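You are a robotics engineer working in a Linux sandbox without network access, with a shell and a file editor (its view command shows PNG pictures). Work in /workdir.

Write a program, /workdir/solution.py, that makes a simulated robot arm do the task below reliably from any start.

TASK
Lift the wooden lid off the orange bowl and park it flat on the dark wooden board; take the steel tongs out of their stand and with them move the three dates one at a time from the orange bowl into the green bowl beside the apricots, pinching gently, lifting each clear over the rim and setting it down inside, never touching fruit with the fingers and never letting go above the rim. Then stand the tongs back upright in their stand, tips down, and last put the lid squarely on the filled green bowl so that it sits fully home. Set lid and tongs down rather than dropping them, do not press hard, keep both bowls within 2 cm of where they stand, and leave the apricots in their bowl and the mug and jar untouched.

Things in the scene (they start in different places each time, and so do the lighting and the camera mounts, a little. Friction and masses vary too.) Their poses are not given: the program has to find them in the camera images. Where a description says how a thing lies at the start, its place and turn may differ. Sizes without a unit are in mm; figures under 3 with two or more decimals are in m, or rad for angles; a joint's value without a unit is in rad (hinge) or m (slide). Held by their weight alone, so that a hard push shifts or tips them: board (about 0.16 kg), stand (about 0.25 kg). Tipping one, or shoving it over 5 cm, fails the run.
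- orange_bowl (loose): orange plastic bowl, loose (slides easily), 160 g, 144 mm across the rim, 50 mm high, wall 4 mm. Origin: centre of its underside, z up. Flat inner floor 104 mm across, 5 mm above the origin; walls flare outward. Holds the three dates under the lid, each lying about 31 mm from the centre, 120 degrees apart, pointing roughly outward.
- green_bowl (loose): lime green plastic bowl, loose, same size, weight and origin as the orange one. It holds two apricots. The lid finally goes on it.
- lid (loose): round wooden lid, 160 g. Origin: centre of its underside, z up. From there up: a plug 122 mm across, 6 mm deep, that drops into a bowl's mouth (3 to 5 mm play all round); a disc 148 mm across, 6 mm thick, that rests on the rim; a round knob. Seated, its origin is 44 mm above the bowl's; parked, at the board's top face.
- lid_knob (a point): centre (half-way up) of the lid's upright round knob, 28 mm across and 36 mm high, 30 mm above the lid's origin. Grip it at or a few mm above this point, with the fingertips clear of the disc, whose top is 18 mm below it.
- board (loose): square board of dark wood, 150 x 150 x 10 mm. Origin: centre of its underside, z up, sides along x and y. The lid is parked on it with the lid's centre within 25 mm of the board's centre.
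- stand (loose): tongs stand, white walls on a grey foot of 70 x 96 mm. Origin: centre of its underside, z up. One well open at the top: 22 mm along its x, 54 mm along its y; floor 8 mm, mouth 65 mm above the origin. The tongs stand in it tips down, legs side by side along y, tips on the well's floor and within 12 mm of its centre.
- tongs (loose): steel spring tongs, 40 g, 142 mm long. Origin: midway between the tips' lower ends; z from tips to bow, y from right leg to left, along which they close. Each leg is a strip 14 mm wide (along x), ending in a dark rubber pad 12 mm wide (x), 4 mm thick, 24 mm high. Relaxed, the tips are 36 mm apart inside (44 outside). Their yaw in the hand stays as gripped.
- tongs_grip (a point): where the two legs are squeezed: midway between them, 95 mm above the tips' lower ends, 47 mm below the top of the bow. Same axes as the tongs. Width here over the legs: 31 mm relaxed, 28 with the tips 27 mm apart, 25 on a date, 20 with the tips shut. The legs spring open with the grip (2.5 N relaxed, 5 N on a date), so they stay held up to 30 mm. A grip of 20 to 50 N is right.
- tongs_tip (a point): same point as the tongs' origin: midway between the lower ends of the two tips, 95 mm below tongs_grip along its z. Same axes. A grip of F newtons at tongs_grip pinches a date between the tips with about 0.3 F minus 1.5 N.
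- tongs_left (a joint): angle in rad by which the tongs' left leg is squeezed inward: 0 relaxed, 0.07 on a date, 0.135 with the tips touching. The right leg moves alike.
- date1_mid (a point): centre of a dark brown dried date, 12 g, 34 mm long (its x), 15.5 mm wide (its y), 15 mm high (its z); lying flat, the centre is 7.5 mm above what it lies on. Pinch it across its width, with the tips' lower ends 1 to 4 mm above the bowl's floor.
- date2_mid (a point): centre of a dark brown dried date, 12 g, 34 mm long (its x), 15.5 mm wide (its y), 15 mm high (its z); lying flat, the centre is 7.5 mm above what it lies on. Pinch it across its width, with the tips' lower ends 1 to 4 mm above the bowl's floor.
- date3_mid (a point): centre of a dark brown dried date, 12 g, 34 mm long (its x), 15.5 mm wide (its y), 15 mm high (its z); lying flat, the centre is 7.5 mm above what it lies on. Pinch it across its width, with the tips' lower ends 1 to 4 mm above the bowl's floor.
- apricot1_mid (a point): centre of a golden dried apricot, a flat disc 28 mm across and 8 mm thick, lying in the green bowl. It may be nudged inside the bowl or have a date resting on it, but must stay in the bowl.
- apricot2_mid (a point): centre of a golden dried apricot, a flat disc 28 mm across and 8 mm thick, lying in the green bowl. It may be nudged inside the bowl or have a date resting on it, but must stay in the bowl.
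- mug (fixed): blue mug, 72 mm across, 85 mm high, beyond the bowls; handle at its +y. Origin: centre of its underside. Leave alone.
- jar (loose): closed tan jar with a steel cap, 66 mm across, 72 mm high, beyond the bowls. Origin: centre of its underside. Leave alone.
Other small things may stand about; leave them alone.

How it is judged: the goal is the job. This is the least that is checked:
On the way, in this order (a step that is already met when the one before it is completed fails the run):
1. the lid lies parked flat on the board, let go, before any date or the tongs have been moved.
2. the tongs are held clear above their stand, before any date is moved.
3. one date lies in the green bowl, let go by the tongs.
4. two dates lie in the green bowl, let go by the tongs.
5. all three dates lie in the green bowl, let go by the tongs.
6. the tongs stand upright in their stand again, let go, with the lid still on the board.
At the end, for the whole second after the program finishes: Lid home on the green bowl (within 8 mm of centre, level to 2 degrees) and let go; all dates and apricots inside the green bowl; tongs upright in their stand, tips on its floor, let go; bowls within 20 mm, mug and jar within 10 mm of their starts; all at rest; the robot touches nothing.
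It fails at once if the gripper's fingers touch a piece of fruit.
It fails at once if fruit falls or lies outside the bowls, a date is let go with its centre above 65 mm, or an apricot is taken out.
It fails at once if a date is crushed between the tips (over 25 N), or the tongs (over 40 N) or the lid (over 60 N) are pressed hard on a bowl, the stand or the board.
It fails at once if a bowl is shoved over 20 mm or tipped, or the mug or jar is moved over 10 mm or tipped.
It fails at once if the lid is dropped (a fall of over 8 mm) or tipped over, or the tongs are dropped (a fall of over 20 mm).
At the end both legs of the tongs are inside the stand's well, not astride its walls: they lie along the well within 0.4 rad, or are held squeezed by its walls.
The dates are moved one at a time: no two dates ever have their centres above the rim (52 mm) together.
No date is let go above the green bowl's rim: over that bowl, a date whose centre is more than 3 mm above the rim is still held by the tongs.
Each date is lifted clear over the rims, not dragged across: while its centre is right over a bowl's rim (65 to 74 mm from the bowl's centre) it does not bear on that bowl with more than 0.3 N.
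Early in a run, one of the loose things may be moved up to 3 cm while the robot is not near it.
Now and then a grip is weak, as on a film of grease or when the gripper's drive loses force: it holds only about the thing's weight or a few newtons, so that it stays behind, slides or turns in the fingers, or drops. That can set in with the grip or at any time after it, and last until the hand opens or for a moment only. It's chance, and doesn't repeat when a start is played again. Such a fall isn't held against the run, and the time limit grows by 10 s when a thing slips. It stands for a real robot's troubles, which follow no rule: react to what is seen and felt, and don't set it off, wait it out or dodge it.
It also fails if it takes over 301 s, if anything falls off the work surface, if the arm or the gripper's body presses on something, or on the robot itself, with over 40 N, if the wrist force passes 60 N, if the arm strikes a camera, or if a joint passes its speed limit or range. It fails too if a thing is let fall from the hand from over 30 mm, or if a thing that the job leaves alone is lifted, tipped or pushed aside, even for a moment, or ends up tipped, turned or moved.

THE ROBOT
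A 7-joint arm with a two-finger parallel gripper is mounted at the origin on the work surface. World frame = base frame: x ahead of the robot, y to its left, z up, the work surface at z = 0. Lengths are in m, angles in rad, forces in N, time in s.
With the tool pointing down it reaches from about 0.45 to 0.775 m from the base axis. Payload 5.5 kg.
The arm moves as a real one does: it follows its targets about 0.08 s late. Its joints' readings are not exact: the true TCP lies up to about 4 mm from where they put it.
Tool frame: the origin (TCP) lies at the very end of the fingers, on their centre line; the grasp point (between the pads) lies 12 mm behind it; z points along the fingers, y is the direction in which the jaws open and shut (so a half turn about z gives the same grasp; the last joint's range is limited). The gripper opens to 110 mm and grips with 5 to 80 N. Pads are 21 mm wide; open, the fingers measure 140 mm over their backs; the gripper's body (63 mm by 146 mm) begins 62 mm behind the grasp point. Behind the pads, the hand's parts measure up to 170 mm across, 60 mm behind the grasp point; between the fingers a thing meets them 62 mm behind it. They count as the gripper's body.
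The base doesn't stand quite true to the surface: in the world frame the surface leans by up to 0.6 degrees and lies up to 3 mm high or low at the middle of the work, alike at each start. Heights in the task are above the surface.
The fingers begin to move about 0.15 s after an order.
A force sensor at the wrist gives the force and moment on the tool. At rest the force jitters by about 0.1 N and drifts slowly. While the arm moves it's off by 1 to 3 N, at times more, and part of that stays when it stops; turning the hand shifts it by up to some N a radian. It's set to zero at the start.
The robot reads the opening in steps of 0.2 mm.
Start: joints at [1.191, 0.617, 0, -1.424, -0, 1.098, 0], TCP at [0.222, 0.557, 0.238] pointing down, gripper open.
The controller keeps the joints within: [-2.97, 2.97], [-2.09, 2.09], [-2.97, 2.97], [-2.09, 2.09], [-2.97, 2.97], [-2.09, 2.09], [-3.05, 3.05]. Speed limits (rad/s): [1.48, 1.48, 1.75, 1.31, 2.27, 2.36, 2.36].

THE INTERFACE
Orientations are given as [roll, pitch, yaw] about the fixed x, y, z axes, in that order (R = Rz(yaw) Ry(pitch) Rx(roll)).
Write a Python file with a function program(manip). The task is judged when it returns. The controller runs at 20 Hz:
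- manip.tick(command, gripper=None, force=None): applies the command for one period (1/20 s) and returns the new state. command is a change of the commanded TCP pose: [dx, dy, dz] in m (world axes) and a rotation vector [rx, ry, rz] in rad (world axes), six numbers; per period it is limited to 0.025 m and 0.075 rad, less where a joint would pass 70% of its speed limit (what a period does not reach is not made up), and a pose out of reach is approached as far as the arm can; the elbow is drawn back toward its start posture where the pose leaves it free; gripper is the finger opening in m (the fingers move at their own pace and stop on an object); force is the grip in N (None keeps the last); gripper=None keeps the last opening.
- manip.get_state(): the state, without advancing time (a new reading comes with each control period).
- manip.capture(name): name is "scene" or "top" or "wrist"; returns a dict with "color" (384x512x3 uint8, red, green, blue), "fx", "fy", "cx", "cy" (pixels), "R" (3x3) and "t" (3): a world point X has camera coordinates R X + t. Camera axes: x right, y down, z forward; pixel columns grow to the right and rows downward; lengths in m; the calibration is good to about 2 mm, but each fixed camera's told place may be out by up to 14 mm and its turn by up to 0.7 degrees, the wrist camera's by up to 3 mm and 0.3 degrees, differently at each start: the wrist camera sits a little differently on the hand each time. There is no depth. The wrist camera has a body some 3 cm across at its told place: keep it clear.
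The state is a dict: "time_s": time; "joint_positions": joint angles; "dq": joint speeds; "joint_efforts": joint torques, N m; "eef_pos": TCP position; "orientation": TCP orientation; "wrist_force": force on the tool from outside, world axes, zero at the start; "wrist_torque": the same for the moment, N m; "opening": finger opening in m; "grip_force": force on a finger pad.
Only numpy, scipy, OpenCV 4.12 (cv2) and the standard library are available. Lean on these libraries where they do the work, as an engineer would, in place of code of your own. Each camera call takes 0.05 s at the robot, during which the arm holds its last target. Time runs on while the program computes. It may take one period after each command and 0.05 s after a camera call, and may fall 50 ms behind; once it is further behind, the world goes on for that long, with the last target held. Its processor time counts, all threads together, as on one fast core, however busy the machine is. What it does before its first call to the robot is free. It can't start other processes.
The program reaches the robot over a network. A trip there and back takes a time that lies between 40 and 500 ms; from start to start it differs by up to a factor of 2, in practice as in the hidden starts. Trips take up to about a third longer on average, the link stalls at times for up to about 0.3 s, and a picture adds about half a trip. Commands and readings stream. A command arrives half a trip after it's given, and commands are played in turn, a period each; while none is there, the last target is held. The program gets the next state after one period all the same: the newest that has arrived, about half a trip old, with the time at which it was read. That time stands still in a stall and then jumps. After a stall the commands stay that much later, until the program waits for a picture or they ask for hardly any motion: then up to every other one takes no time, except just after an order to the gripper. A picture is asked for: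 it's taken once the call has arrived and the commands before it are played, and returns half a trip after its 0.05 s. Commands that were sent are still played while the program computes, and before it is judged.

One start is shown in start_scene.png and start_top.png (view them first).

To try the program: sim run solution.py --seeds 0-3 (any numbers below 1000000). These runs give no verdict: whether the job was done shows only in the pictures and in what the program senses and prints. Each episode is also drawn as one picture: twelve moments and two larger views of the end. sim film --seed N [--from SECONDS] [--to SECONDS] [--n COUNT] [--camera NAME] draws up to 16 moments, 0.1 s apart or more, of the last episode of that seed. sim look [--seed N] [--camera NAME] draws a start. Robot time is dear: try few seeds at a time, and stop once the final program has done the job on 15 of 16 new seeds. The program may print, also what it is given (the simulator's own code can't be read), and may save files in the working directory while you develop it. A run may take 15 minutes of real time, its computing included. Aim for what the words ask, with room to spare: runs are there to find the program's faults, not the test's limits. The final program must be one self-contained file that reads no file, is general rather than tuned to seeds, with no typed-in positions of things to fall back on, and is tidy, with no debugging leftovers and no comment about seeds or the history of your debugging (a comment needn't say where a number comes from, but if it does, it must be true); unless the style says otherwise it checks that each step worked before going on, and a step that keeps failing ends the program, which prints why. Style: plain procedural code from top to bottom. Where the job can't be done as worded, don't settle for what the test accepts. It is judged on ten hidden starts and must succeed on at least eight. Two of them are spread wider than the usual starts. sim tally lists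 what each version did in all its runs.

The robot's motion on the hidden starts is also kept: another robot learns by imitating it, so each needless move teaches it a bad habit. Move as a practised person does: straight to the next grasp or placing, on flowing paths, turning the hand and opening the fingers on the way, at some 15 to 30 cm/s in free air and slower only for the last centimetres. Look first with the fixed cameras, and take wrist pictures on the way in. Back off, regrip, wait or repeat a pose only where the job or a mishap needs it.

View /workdir/start_scene.png

View /workdir/start_top.png

```bash
cd /workdir; ls -la; sim --help; sim run --help; sim film --help; sim look --help; nproc; python3 -c "import scipy,cv2,numpy;print(scipy.__version__,cv2.__version__,numpy.__version__)"; python3 -c "import matplotlib"
```

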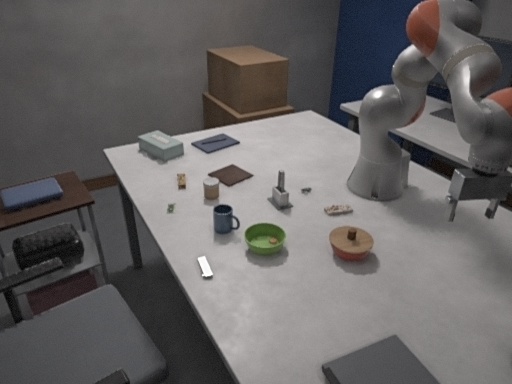

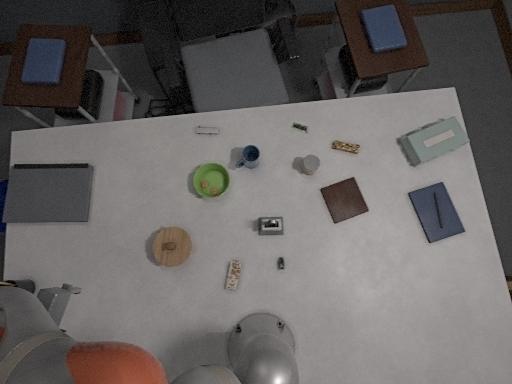

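```text
total 520
drwxr-xr-x  3 agent agent   4096 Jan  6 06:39 .
drwxr-xr-x 23 root  root    4096 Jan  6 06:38 ..
drwxr-xr-x  2 agent agent   4096 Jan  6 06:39 pics
-rw-r--r--  1 agent agent 253626 Jan  1  1970 start_scene.png
-rw-r--r--  1 agent agent 264776 Jan  1  1970 start_top.png
usage: sim [-h] {run,look,film,tally} ...

positional arguments:
  {run,look,film,tally}

options:
  -h, --help            show this help message and exit
usage: sim run [-h] [--seeds SEEDS] [--film] program

positional arguments:
  program

options:
  -h, --help     show this help message and exit
  --seeds SEEDS
  --film
usage: sim film [-h] [--seed SEED] [--from START] [--to STOP] [--n N]
                [--camera CAMERA]

options:
  -h, --help       show this help message and exit
  --seed SEED
  --from START
  --to STOP
  --n N
  --camera CAMERA
usage: sim look [-h] [--seed SEED] [--camera CAMERA]

options:
  -h, --help       show this help message and exit
  --seed SEED
  --camera CAMERA
4
1.16.1 4.12.0 2.3.5
Traceback (most recent call last):
  File "<string>", line 1, in <module>
    import matplotlib
ModuleNotFoundError: No module named 'matplotlib'
```

```bash
cd /workdir; ls pics; for s in 1 2 3; do sim look --seed $s --camera top; done; sim look --seed 1 --camera wrist; sim look --seed 1; ls -la pics; sim tally
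```

```text
picture: /workdir/pics/look_1.png
picture: /workdir/pics/look_2.png
picture: /workdir/pics/look_3.png
picture: /workdir/pics/look_4.png
picture: /workdir/pics/look_5.png
total 1252
drwxr-xr-x 2 agent agent   4096 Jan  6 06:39 .
drwxr-xr-x 3 agent agent   4096 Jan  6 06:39 ..
-rw-r--r-- 1 agent agent 260806 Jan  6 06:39 look_1.png
-rw-r--r-- 1 agent agent 260580 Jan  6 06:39 look_2.png
-rw-r--r-- 1 agent agent 263126 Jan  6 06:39 look_3.png
-rw-r--r-- 1 agent agent 227333 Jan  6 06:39 look_4.png
-rw-r--r-- 1 agent agent 250833 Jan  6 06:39 look_5.png
no runs yet
```

```bash
cd /workdir; python3 -c "
import cv2,numpy as np
I=[cv2.imread(f'pics/look_{i}.png') for i in range(1,6)]
print([i.shape for i in I])
cv2.imwrite('m.png',np.vstack([np.hstack(I[:2]),np.hstack(I[2:4])]))"
```

View /workdir/m.png

```text
[(384, 512, 3), (384, 512, 3), (384, 512, 3), (384, 512, 3), (384, 512, 3)]
```

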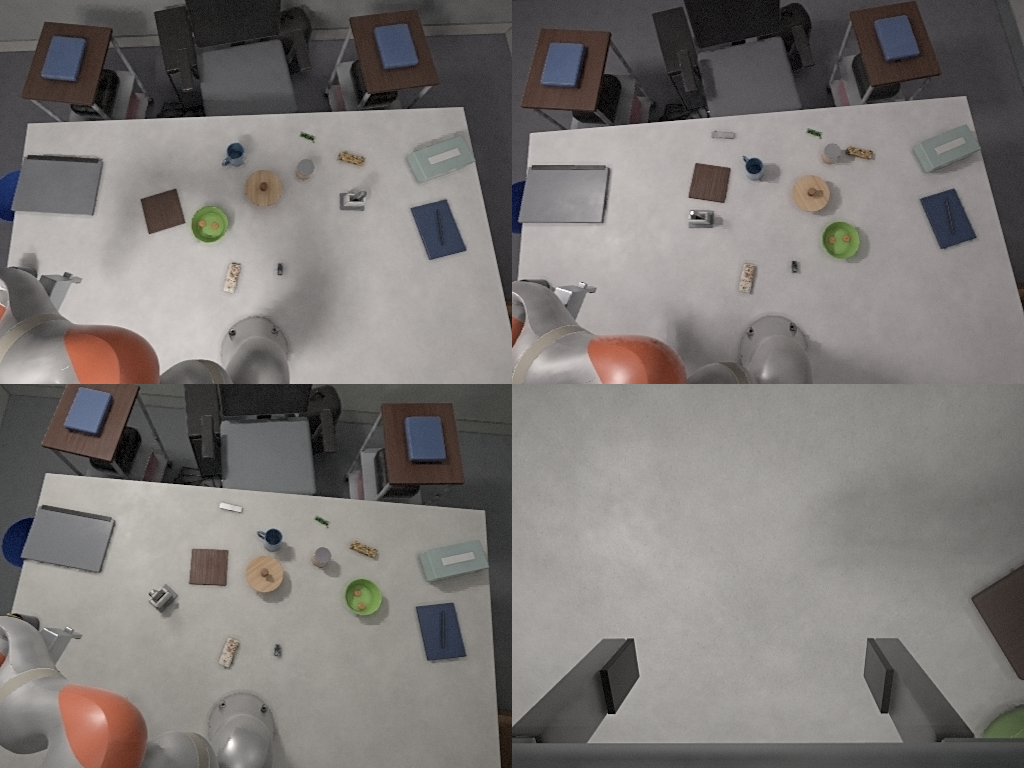

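```bash
cd /workdir; mkdir -p d; cat > probe0.py <<'E'
import numpy as np, pickle, time
def program(manip):
    np.set_printoptions(precision=4,suppress=True)
    s=manip.get_state(); print(s)
    out={'s':s}
    for n in ('top','scene','wrist'):
        c=manip.capture(n); out[n]=c
        print(n,c['fx'],c['fy'],c['cx'],c['cy'],c['R'],-np.array(c['R']).T@c['t'],manip.get_state()['time_s'],list(c))
    pickle.dump(out,open('/workdir/d/p0_%d.pkl'%(time.time()*1000),'wb'))
E
time sim run probe0.py --seeds 0-1; ls d pics
```

```text
seed 0: ran (1.92 s)
  peaks (forces smoothed over 0.04 s; joint_speed as a share of its limit): {'wrist_N': 0.04, 'joint_speed': 0.0}
  printed:
    {'time_s': 0.0, 'joint_positions': array([ 1.191 ,  0.6173,  0.    , -1.4244, -0.    ,  1.0983,  0.    ]), 'dq': array([-0.0013, -0.0006, -0.0011, -0.0002,  0.0009,  0.0018,  0.0003]), 'joint_efforts': array([  0.0934, -59.8109,  -0.5227,  24.8537,  -0.6555,  -0.0232,
             0.0118]), 'eef_pos': array([0.2224, 0.5573, 0.2375]), 'orientation': array([ 3.1416,  0.0016, -1.9506]), 'wrist_force': array([0., 0., 0.]), 'wrist_torque': array([-0.0026, -0.0017, -0.0039]), 'grip_force': 0.0, 'opening': 0.11058000000000001}
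    top 313.4064005082059 313.4064005082059 255.14102795038792 194.57997006270855 [[-0.0297 -0.9996  0.0034]
     [-0.9741  0.0282 -0.2243]
     [ 0.2242 -0.0099 -0.9745]] [ 0.3094 -0.0211  1.2214] 0.15 ['color', 'fx', 'fy', 'cx', 'cy', 'R', 't']
    scene 406.7921278535526 406.7921278535526 261.6154459451999 191.14972318611302 [[-0.8579  0.5137  0.0112]
     [ 0.2629  0.4576 -0.8494]
     [-0.4415 -0.7257 -0.5276]] [1.2127 1.0957 0.9029] 0.3667 ['color', 'fx', 'fy', 'cx', 'cy', 'R', 't']
    wrist 324.0134766212979 324.0134766212979 258.37211111086503 199.75269616297408 [[ 0.9286 -0.371   0.    ]
     [-0.352  -0.8811  0.3158]
     [-0.1171 -0.2933 -0.9488]] [0.2605 0.6304 0.3747] 0.5667 ['color', 'fx', 'fy', 'cx', 'cy', 'R', 't']
seed 1: ran (1.95 s)
  peaks (forces smoothed over 0.04 s; joint_speed as a share of its limit): {'wrist_N': 0.04, 'joint_speed': 0.0}
  printed:
    {'time_s': 0.0, 'joint_positions': array([ 1.191 ,  0.6173,  0.    , -1.4244,  0.    ,  1.0983, -0.    ]), 'dq': array([-0.0011, -0.0001,  0.0014,  0.001 ,  0.001 ,  0.0008,  0.0006]), 'joint_efforts': array([  0.0951, -59.7982,  -0.5165,  24.8689,  -0.6441,  -0.0183,
             0.0116]), 'eef_pos': array([0.2224, 0.5573, 0.2375]), 'orientation': array([ 3.1416,  0.0016, -1.9506]), 'wrist_force': array([0., 0., 0.]), 'wrist_torque': array([ 0.0039, -0.0089,  0.0026]), 'grip_force': 0.0, 'opening': 0.11058000000000001}
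    top 313.4064005082059 313.4064005082059 255.14102795038792 194.57997006270855 [[-0.0384 -0.9992 -0.0078]
     [-0.9721  0.0392 -0.2313]
     [ 0.2314 -0.0014 -0.9729]] [ 0.2811 -0.0078  1.2367] 0.15 ['color', 'fx', 'fy', 'cx', 'cy', 'R', 't']
    scene 406.7921278535526 406.7921278535526 261.6154459451999 191.14972318611302 [[-0.8541  0.5201  0.004 ]
     [ 0.2673  0.4455 -0.8544]
     [-0.4462 -0.7287 -0.5196]] [1.2194 1.0741 0.8585] 0.3667 ['color', 'fx', 'fy', 'cx', 'cy', 'R', 't']
    wrist 324.0134766212979 324.0134766212979 258.37211111086503 199.75269616297408 [[ 0.9286 -0.371   0.    ]
     [-0.352  -0.8811  0.3158]
     [-0.1171 -0.2933 -0.9488]] [0.2605 0.6304 0.3747] 0.6 ['color', 'fx', 'fy', 'cx', 'cy', 'R', 't']
2 run
d:
p0_1799217601195.pkl
p0_1799217602546.pkl

pics:
look_1.png
look_2.png
look_3.png
look_4.png
look_5.png

real	0m9.191s
user	0m0.014s
sys	0m0.022s
```

```bash
cd /workdir; cat > probe0.py <<'E'
import numpy as np, pickle, time
def program(manip):
    out={'s':manip.get_state()}
    for n in ('top','scene','wrist'):
        out[n]=manip.capture(n)
    print(manip.get_state()['time_s'])
    pickle.dump(out,open('/workdir/d/p0_%d.pkl'%(time.time()*1000),'wb'))
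E
sim run probe0.py --seeds 2-15 | grep -v -e peaks -e printed | paste - -; cat > rect.py <<'E'
import numpy as np,cv2,pickle,glob
def rect(c,z,x0=0.25,x1=0.95,y0=-0.6,y1=0.6,res=0.002):
    X,Y=np.meshgrid(np.arange(x1,x0,-res),np.arange(y1,y0,-res),indexing='ij')
    P=np.stack([X,Y,0*X+z],-1)@np.array(c['R']).T+c['t']
    return cv2.remap(c['color'],(P[...,0]/P[...,2]*c['fx']+c['cx']).astype('f4'),(P[...,1]/P[...,2]*c['fy']+c['cy']).astype('f4'),cv2.INTER_CUBIC)
if __name__=='__main__':
    D=[pickle.load(open(f,'rb')) for f in sorted(glob.glob('d/p0_*'))]
    I=[rect(d['top'],0.0)[:350,:600,::-1] for d in D]
    cv2.imwrite('m.png',np.vstack([np.hstack(I[i:i+3]) for i in range(0,15,3)]))
E
python3 rect.py
```

View /workdir/m.png

```text
seed 2: ran (1.96 s)	    0.6083
seed 3: ran (2.1 s)	    0.7333
seed 4: ran (1.91 s)	    0.5583
seed 5: ran (2.33 s)	    0.9583
seed 6: ran (1.82 s)	    0.4833
seed 7: ran (1.96 s)	    0.5833
seed 8: ran (1.88 s)	    0.5417
seed 9: ran (2.0 s)	    0.625
seed 10: ran (1.87 s)	    0.525
seed 11: ran (1.89 s)	    0.5333
seed 12: ran (2.05 s)	    0.6917
seed 13: ran (1.92 s)	    0.575
seed 14: ran (1.89 s)	    0.55
seed 15: ran (1.83 s)	    0.5
14 run
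```

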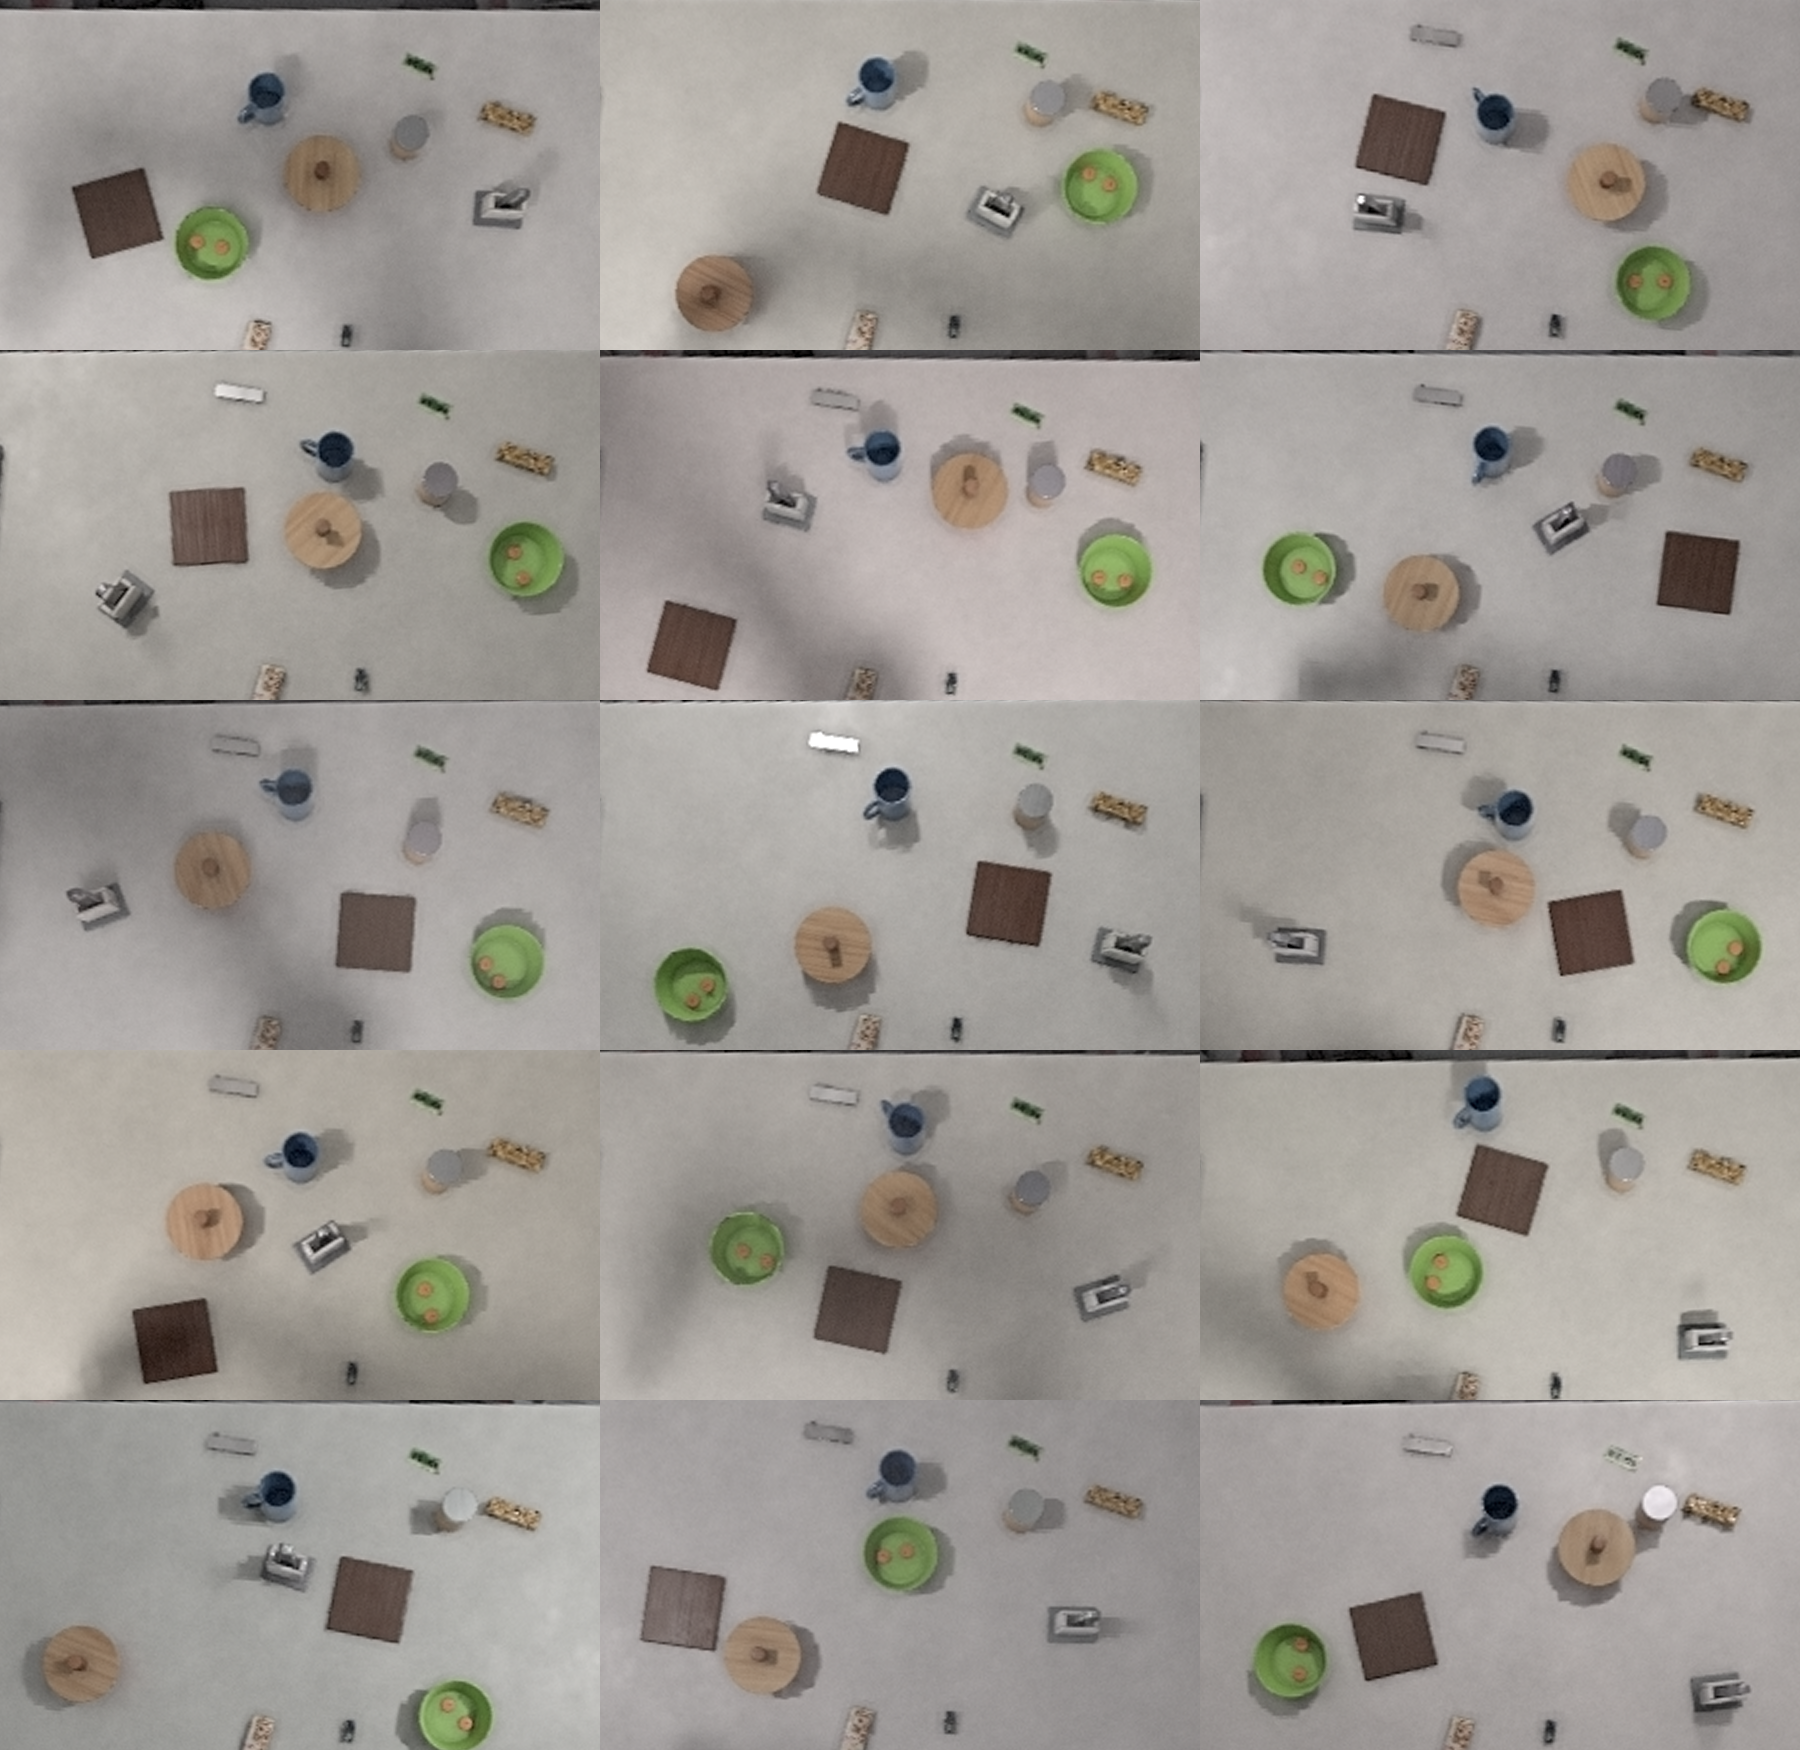

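```bash
cd /workdir; cat > st.py <<'E'
import numpy as np,cv2,pickle,glob
from rect import rect
D=[pickle.load(open(f,'rb')) for f in sorted(glob.glob('d/p0_*'))]
rows=[]
for d in D[:16]:
    im=rect(d['top'],0.03,0.15,0.9,-0.65,0.65,0.004).astype('f4')+2
    w=np.median(im.reshape(-1,3),0); n=im/w
    L=np.log(n); rg=L[...,0]-L[...,1]; gb=L[...,1]-L[...,2]
    rows.append(np.hstack([np.clip(128+rg*250,0,255),np.clip(128+gb*150,0,255),np.clip(n.mean(-1)*160,0,255)])[:187])
cv2.imwrite('m.png',np.hstack([np.vstack(rows[:8]),np.vstack(rows[8:])]).astype('u1'))
I=[cv2.resize(d['wrist']['color'][220:,:,::-1],None,fx=1.5,fy=1.5) for d in D[:12]]
cv2.imwrite('m2.png',np.hstack([np.vstack(I[:6]),np.vstack(I[6:])]))
E
python3 st.py
```

View /workdir/m.png

View /workdir/m2.png

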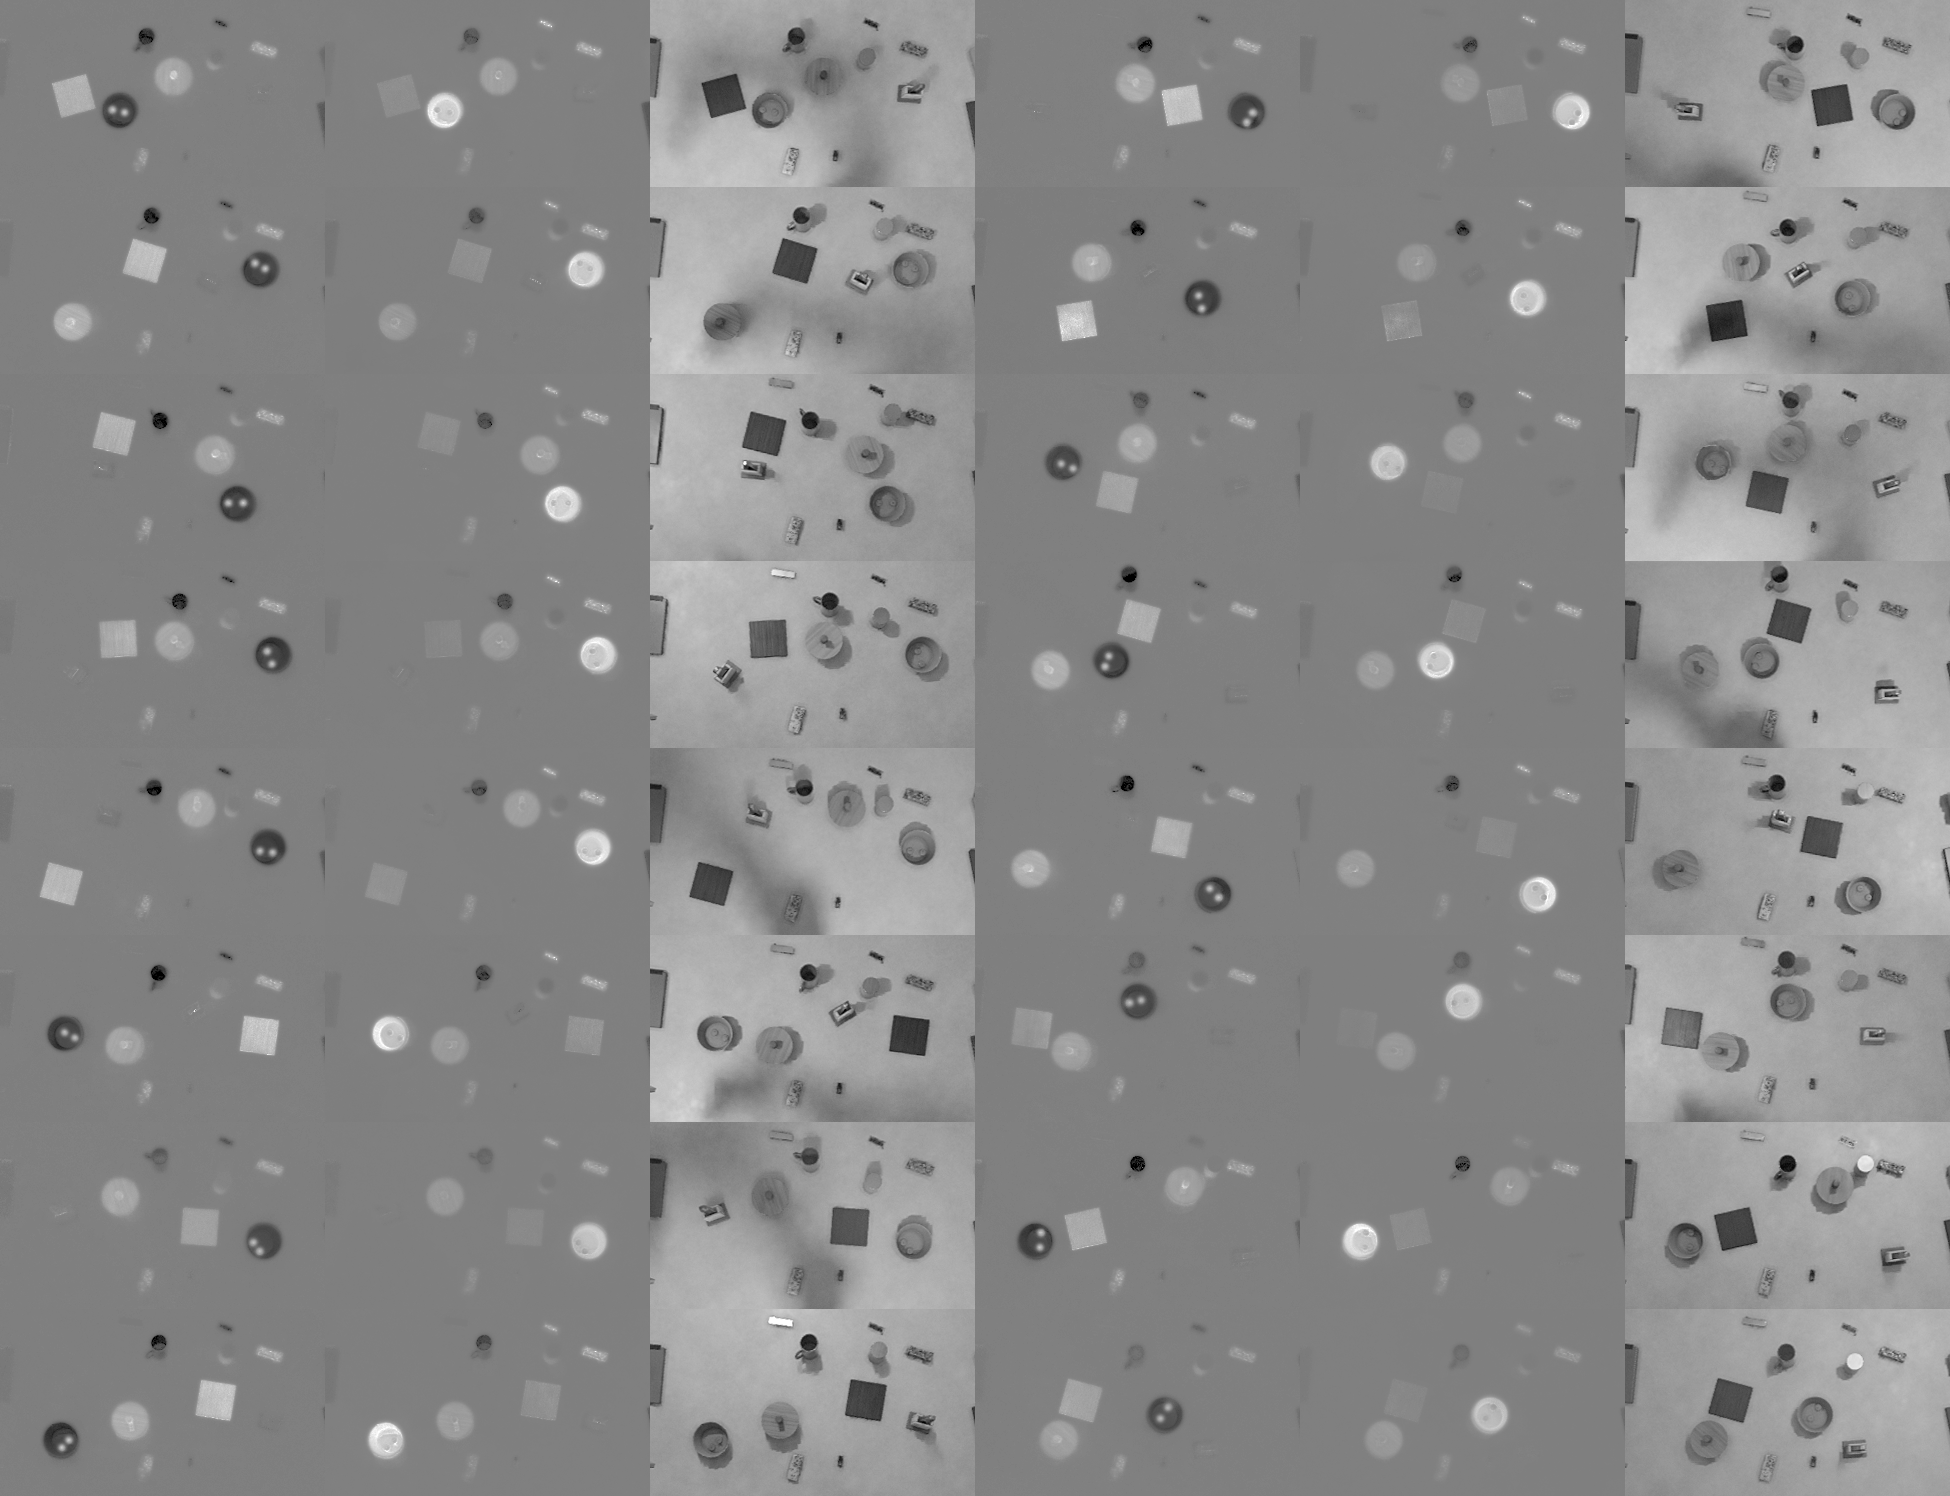

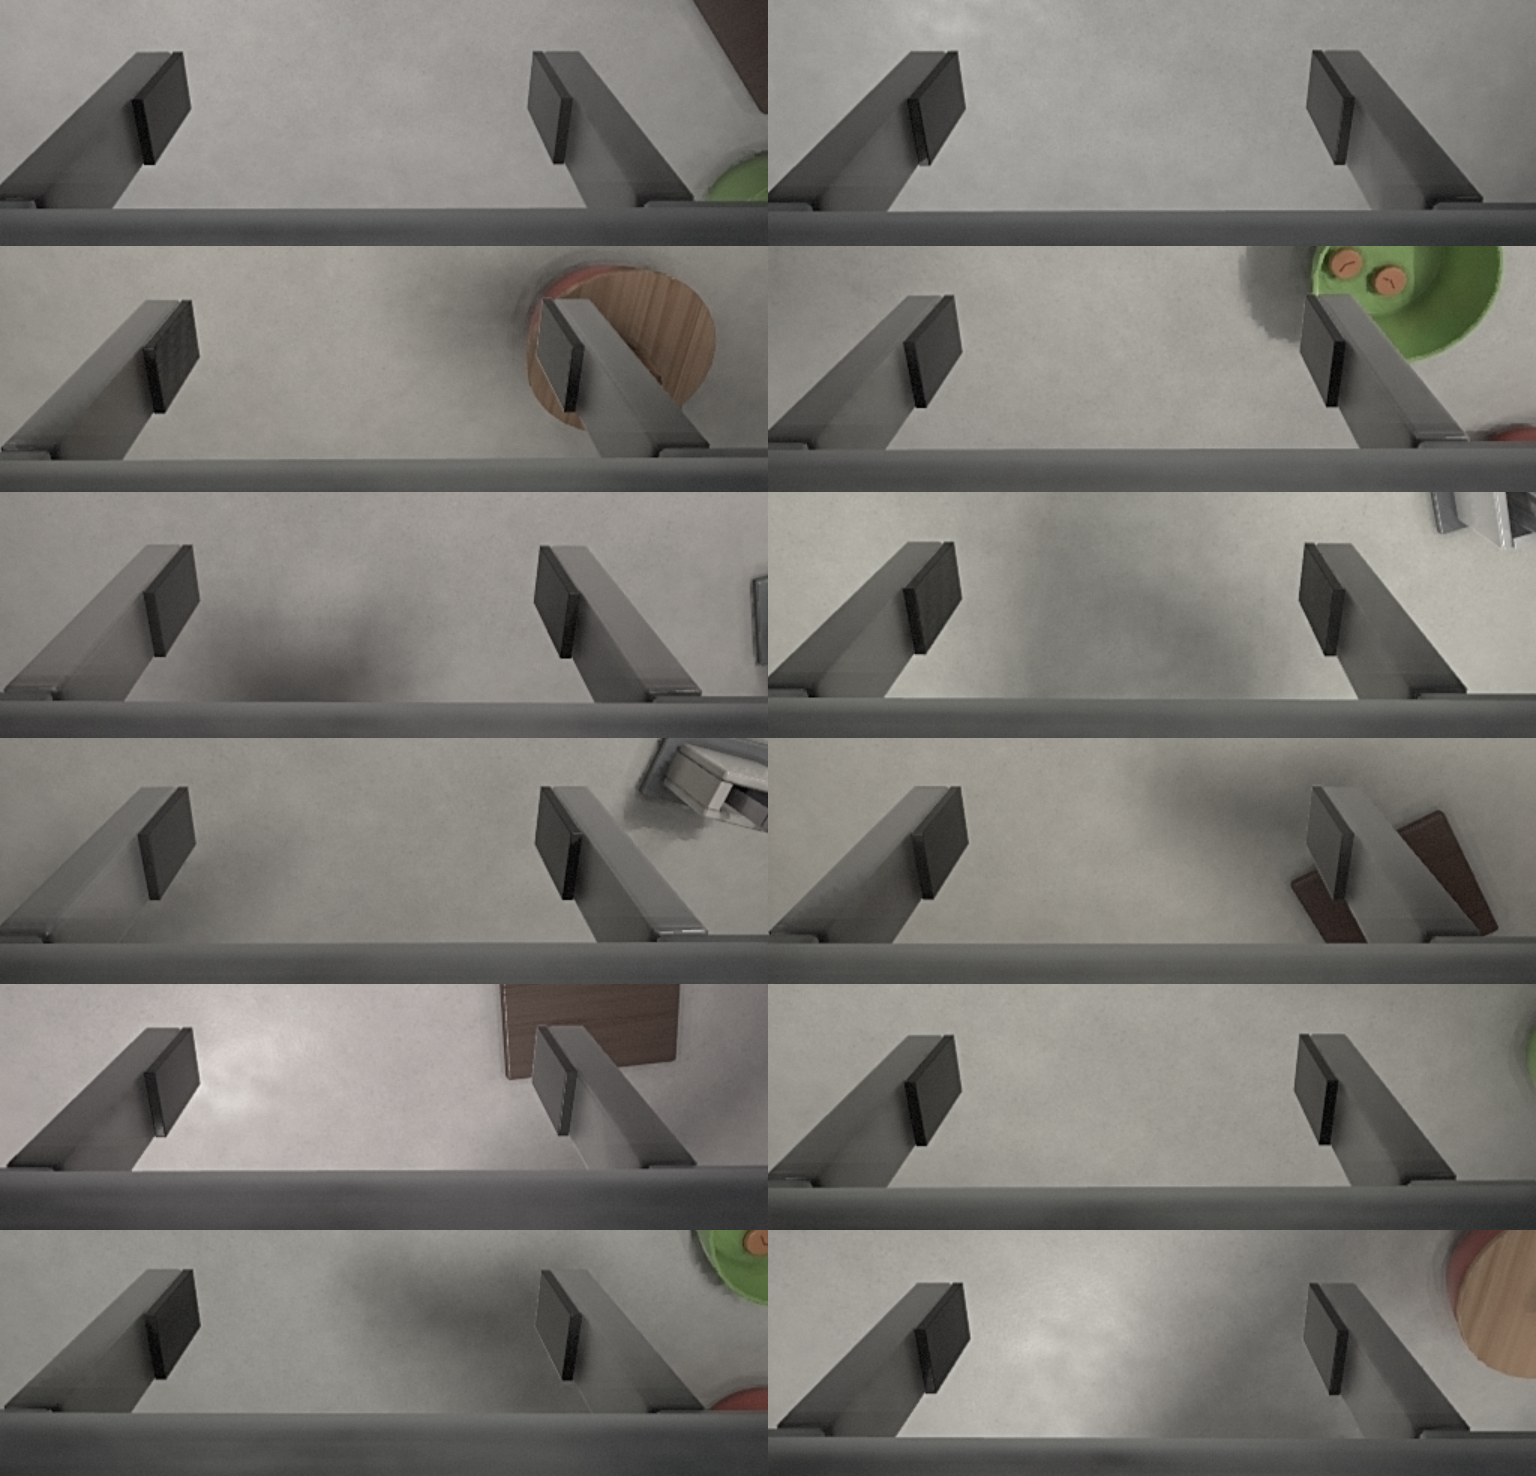

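```bash
cd /workdir; cat > base.py <<'E'
import numpy as np, cv2
from scipy.spatial.transform import Rotation
from scipy.optimize import least_squares
DT=0.05
def wrap(a): return (a+np.pi)%(2*np.pi)-np.pi
def project(c,P):
    Q=np.asarray(P)@c['R'].T+c['t']
    return Q[...,:2]/Q[...,2:]*[c['fx'],c['fy']]+[c['cx'],c['cy']]
def backproject(c,uv,z):
    uv=np.asarray(uv,float)
    d=np.concatenate([(uv-[c['cx'],c['cy']])/[c['fx'],c['fy']],np.ones(uv.shape[:-1]+(1,))],-1)@c['R']
    o=-c['R'].T@c['t']
    return o+d*((z-o[2])/d[...,2:])
def sample(c,img,P):
    uv=project(c,P).astype('f4')
    return cv2.remap(img,uv[...,0],uv[...,1],cv2.INTER_LINEAR,borderMode=cv2.BORDER_REPLICATE)
def grid(x0,x1,y0,y1,z,res):
    X,Y=np.meshgrid(np.arange(x0,x1,res),np.arange(y0,y1,res),indexing='ij')
    return np.dstack([X,Y,np.full_like(X,z)])
def disc(r):
    n=int(np.ceil(r)); y,x=np.mgrid[-n:n+1,-n:n+1]; k=np.clip(r+.5-np.hypot(x,y),0,1).astype('f4'); return k/k.sum()
def survey(c):
    res=0.004
    img=c['color'].astype('f4')+2
    G=grid(0.1,0.9,-0.7,0.7,0.03,res)
    im=sample(c,img,G); L=np.log(im/np.median(im.reshape(-1,3),0))
    rg=L[...,0]-L[...,1]; gb=L[...,1]-L[...,2]
    r=np.hypot(G[...,0],G[...,1]); ok=(r>0.40)&(r<0.80)&(abs(G[...,1])<0.58)
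    out={}
    for n,m,z in (('lid',(rg>.08)&(gb>.72*rg),.056),('board',(rg>.08)&(gb<.72*rg),.01),('green',(gb>.25)&(rg<-.05),.045)):
        s=cv2.filter2D(m.astype('f4'),-1,disc(.078/res))*ok
        i=np.unravel_index(s.argmax(),s.shape)
        out[n]=backproject(c,project(c,G[i]),z); out[n+'_s']=s[i]
    g=L.mean(-1); e=np.abs(g-cv2.medianBlur(g,5))+np.abs(cv2.Laplacian(cv2.GaussianBlur(g,(0,0),1),-1))
    col=cv2.dilate((cv2.GaussianBlur(np.hypot(rg,gb),(0,0),2)>.1).astype('u1'),np.ones((9,9)))
    s=cv2.filter2D(np.minimum(e,.15)*(col==0),-1,disc(.05/res))*ok
    i=np.unravel_index(s.argmax(),s.shape); out['stand']=G[i]; out['stand_s']=s[i]
    return out
def joints(P):
    r=np.hypot(P[:,0],P[:,1]); h=P[:,2]+0.2835-0.36
    D=np.minimum(np.hypot(r,h),0.815)
    q4=np.arccos((D**2-.42**2-.4**2)/(2*.42*.4))
    q2=np.arctan2(r,h)-np.arctan2(.4*np.sin(q4),.42+.4*np.cos(q4))
    q1=np.arctan2(P[:,1],P[:,0])
    return np.c_[q1,q2,-q4,np.pi-q2-q4,q1-np.pi-P[:,3]]
def line(manip,S,goal,v=0.2,grip=None,force=None):
    a=S['cmd'].copy(); goal=np.array(goal,float)
    u=np.linspace(0,1,50)[:,None]; q=joints(a+u*(goal-a))
    T=max(np.linalg.norm(goal[:3]-a[:3])/v*1.5,(np.abs(np.diff(q,axis=0)).max(0)*49/(.6*np.array([1.48,1.48,1.31,2.36,2.36]))).max()*1.5,abs(goal[3]-a[3])*1.5/1.4,.4)
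    n=int(np.ceil(T/DT))
    for k in range(1,n+1):
        t=k/n; p=a+(goal-a)*(3*t*t-2*t**3); d=p-S['cmd']
        s=manip.tick([d[0],d[1],d[2],0,0,d[3]],grip,force); S['cmd']=p
    return s
def hold(manip,n,grip=None,force=None):
    for _ in range(n): s=manip.tick([0]*6,grip,force)
    return s
E
cat > rec.py <<'E'

import pickle as _pk, time as _tm
class _Rec:
    def __init__(s,m): s.m=m; s.ticks=[]; s.pics=[]
    def tick(s,c,gripper=None,force=None):
        r=s.m.tick(c,gripper,force); s.ticks.append((np.array(c,float),gripper,force,r)); return r
    def get_state(s): return s.m.get_state()
    def capture(s,n):
        c=s.m.capture(n); s.pics.append((n,dict(c),s.m.get_state(),len(s.ticks))); return c
_prog=program
def program(manip):
    m=_Rec(manip)
    try: _prog(m)
    finally:
        for _ in range(3): manip.tick([0]*6)
        m.capture('top'); m.capture('scene')
        _pk.dump((m.ticks,m.pics),open('/workdir/d/run_%d.pkl'%(_tm.time()*1000),'wb'))
E
cat > p1.py <<'E'
def program(manip):
    np.set_printoptions(precision=4,suppress=True)
    s=manip.get_state(); S={'cmd':np.r_[s['eef_pos'],s['orientation'][2]]}
    manip.capture('wrist'); o=survey(manip.capture('top')); print(o)
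    az=lambda p:np.arctan2(p[1],p[0])
    def look(tag):
        c=manip.capture('wrist'); s=manip.get_state(); s2=hold(manip,6)
        print(tag,s['time_s'],(s['eef_pos']-S['cmd'][:3])*1e3,(s2['eef_pos']-S['cmd'][:3])*1e3,wrap(s2['orientation']-[np.pi,0,S['cmd'][3]]),s2['wrist_force'],s2['joint_positions']); return c
    p=o['lid']; y=az(p)-np.pi
    line(manip,S,[p[0],p[1],.22,y],grip=.07); line(manip,S,[p[0],p[1],.16,y]); c=look('lid')
    im=c['color'].astype('f4')+2; m=((im[...,0]/im[...,1]>1.12)&(im[...,1]/im[...,2]>1.12)).astype('u1')
    cn=max(cv2.findContours(m,cv2.RETR_EXTERNAL,cv2.CHAIN_APPROX_NONE)[0],key=len)[:,0]
    Q=backproject(c,cn,.056)[:,:2]
    f=least_squares(lambda x:np.linalg.norm(Q-x[:2],axis=1)-x[2],[p[0],p[1],.074],loss='cauchy',f_scale=.001).x; print('lidfit',f)
    off=f[:2]-p[:2]; p=f
    line(manip,S,[p[0],p[1],.11,y]); look('lid2'); line(manip,S,[p[0],p[1],.066,y],.1)
    s=hold(manip,16,0.,40); print(s['opening'],s['grip_force'],s['wrist_force']); look('held')
    line(manip,S,[p[0],p[1],.21,y]); look('up')
    b=o['board'][:2]+off; y=az(b)-np.pi
    line(manip,S,[b[0],b[1],.21,y]); look('board'); line(manip,S,[b[0],b[1],.10,y]); look('board');line(manip,S,[b[0],b[1],.042,y]); f0=hold(manip,6)['wrist_force'][2]
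    for k in range(60):
        s=manip.tick([0,0,-.0004,0,0,0]); S['cmd'][2]-=.0004
        if s['wrist_force'][2]-f0>4: break
    look('down'); hold(manip,12,.07); line(manip,S,[b[0],b[1],.2,y]); look('parked')
    t=o['stand'][:2]+off
    line(manip,S,[t[0],t[1],.24,-np.pi]); look('stand'); line(manip,S,[t[0],t[1],.19,-np.pi]); look('stand')
    line(manip,S,[t[0]-.04,t[1],.19,-np.pi]); look('stand'); line(manip,S,[t[0],t[1],.2,-np.pi])
    line(manip,S,[p[0],p[1],.2,az(p)-np.pi]); line(manip,S,[p[0],p[1],.15,az(p)-np.pi]); look('dates')
    line(manip,S,[p[0],p[1],.2,az(p)-np.pi]);g=o['green'][:2]+off
    line(manip,S,[g[0],g[1],.2,az(g)-np.pi]);line(manip,S,[g[0],g[1],.15,az(g)-np.pi]); look('green')
E
python3 -c "
from base import *
import pickle,glob
np.set_printoptions(precision=3,suppress=True)
for f in sorted(glob.glob('d/p0_*')):
    o=survey(pickle.load(open(f,'rb'))['top']); print(*[(k,np.round(v,3)) if 0 else np.round(v,3) for k,v in o.items()])
"
```

```text
[ 0.589 -0.039  0.056] 0.914 [0.524 0.362 0.01 ] 0.949 [0.454 0.17  0.045] 0.759 [ 0.528 -0.392  0.03 ] 0.104
[0.363 0.356 0.056] 0.875 [0.613 0.074 0.01 ] 0.964 [ 0.565 -0.387  0.045] 0.781 [ 0.528 -0.192  0.03 ] 0.104
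[ 0.57  -0.203  0.056] 0.954 [0.67  0.199 0.01 ] 0.963 [ 0.379 -0.296  0.045] 0.794 [0.52  0.236 0.03 ] 0.107
[ 0.574 -0.043  0.056] 0.952 [0.593 0.183 0.01 ] 0.949 [ 0.521 -0.435  0.045] 0.798 [0.448 0.348 0.03 ] 0.102
[ 0.652 -0.134  0.056] 0.931 [0.357 0.415 0.01 ] 0.946 [ 0.501 -0.415  0.045] 0.768 [0.632 0.22  0.03 ] 0.09
[0.456 0.149 0.056] 0.927 [ 0.503 -0.39   0.01 ] 0.951 [0.501 0.383 0.045] 0.768 [ 0.588 -0.124  0.03 ] 0.115
[0.598 0.168 0.056] 0.934 [ 0.487 -0.15   0.01 ] 0.933 [ 0.423 -0.403  0.045] 0.732 [0.536 0.396 0.03 ] 0.097
[0.448 0.129 0.056] 0.955 [ 0.54  -0.215  0.01 ] 0.965 [0.375 0.399 0.045] 0.78 [ 0.444 -0.428  0.03 ] 0.106
[0.563 0.008 0.056] 0.947 [ 0.483 -0.179  0.01 ] 0.966 [ 0.454 -0.431  0.045] 0.784 [0.456 0.396 0.03 ] 0.111
[0.594 0.18  0.056] 0.932 [0.369 0.248 0.01 ] 0.96 [ 0.454 -0.257  0.045] 0.776 [ 0.552 -0.044  0.03 ] 0.109
[0.618 0.003 0.056] 0.952 [0.43  0.086 0.01 ] 0.933 [0.541 0.292 0.045] 0.719 [ 0.456 -0.396  0.03 ] 0.107
[0.46  0.34  0.056] 0.972 [ 0.666 -0.004  0.01 ] 0.946 [0.497 0.102 0.045] 0.768 [ 0.376 -0.4    0.03 ] 0.115
[0.417 0.419 0.056] 0.941 [ 0.548 -0.138  0.01 ] 0.943 [ 0.316 -0.296  0.045] 0.77 [0.608 0.032 0.03 ] 0.104
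[0.434 0.258 0.056] 0.925 [0.535 0.423 0.01 ] 0.666 [ 0.628 -0.     0.045] 0.75 [ 0.5  -0.34  0.03] 0.097
[ 0.637 -0.184  0.056] 0.921 [0.475 0.212 0.01 ] 0.944 [0.423 0.403 0.045] 0.789 [ 0.36  -0.428  0.03 ] 0.106
[0.378 0.305 0.056] 0.866 [0.54  0.232 0.01 ] 0.942 [ 0.474 -0.111  0.045] 0.717 [ 0.34  -0.264  0.03 ] 0.1
```

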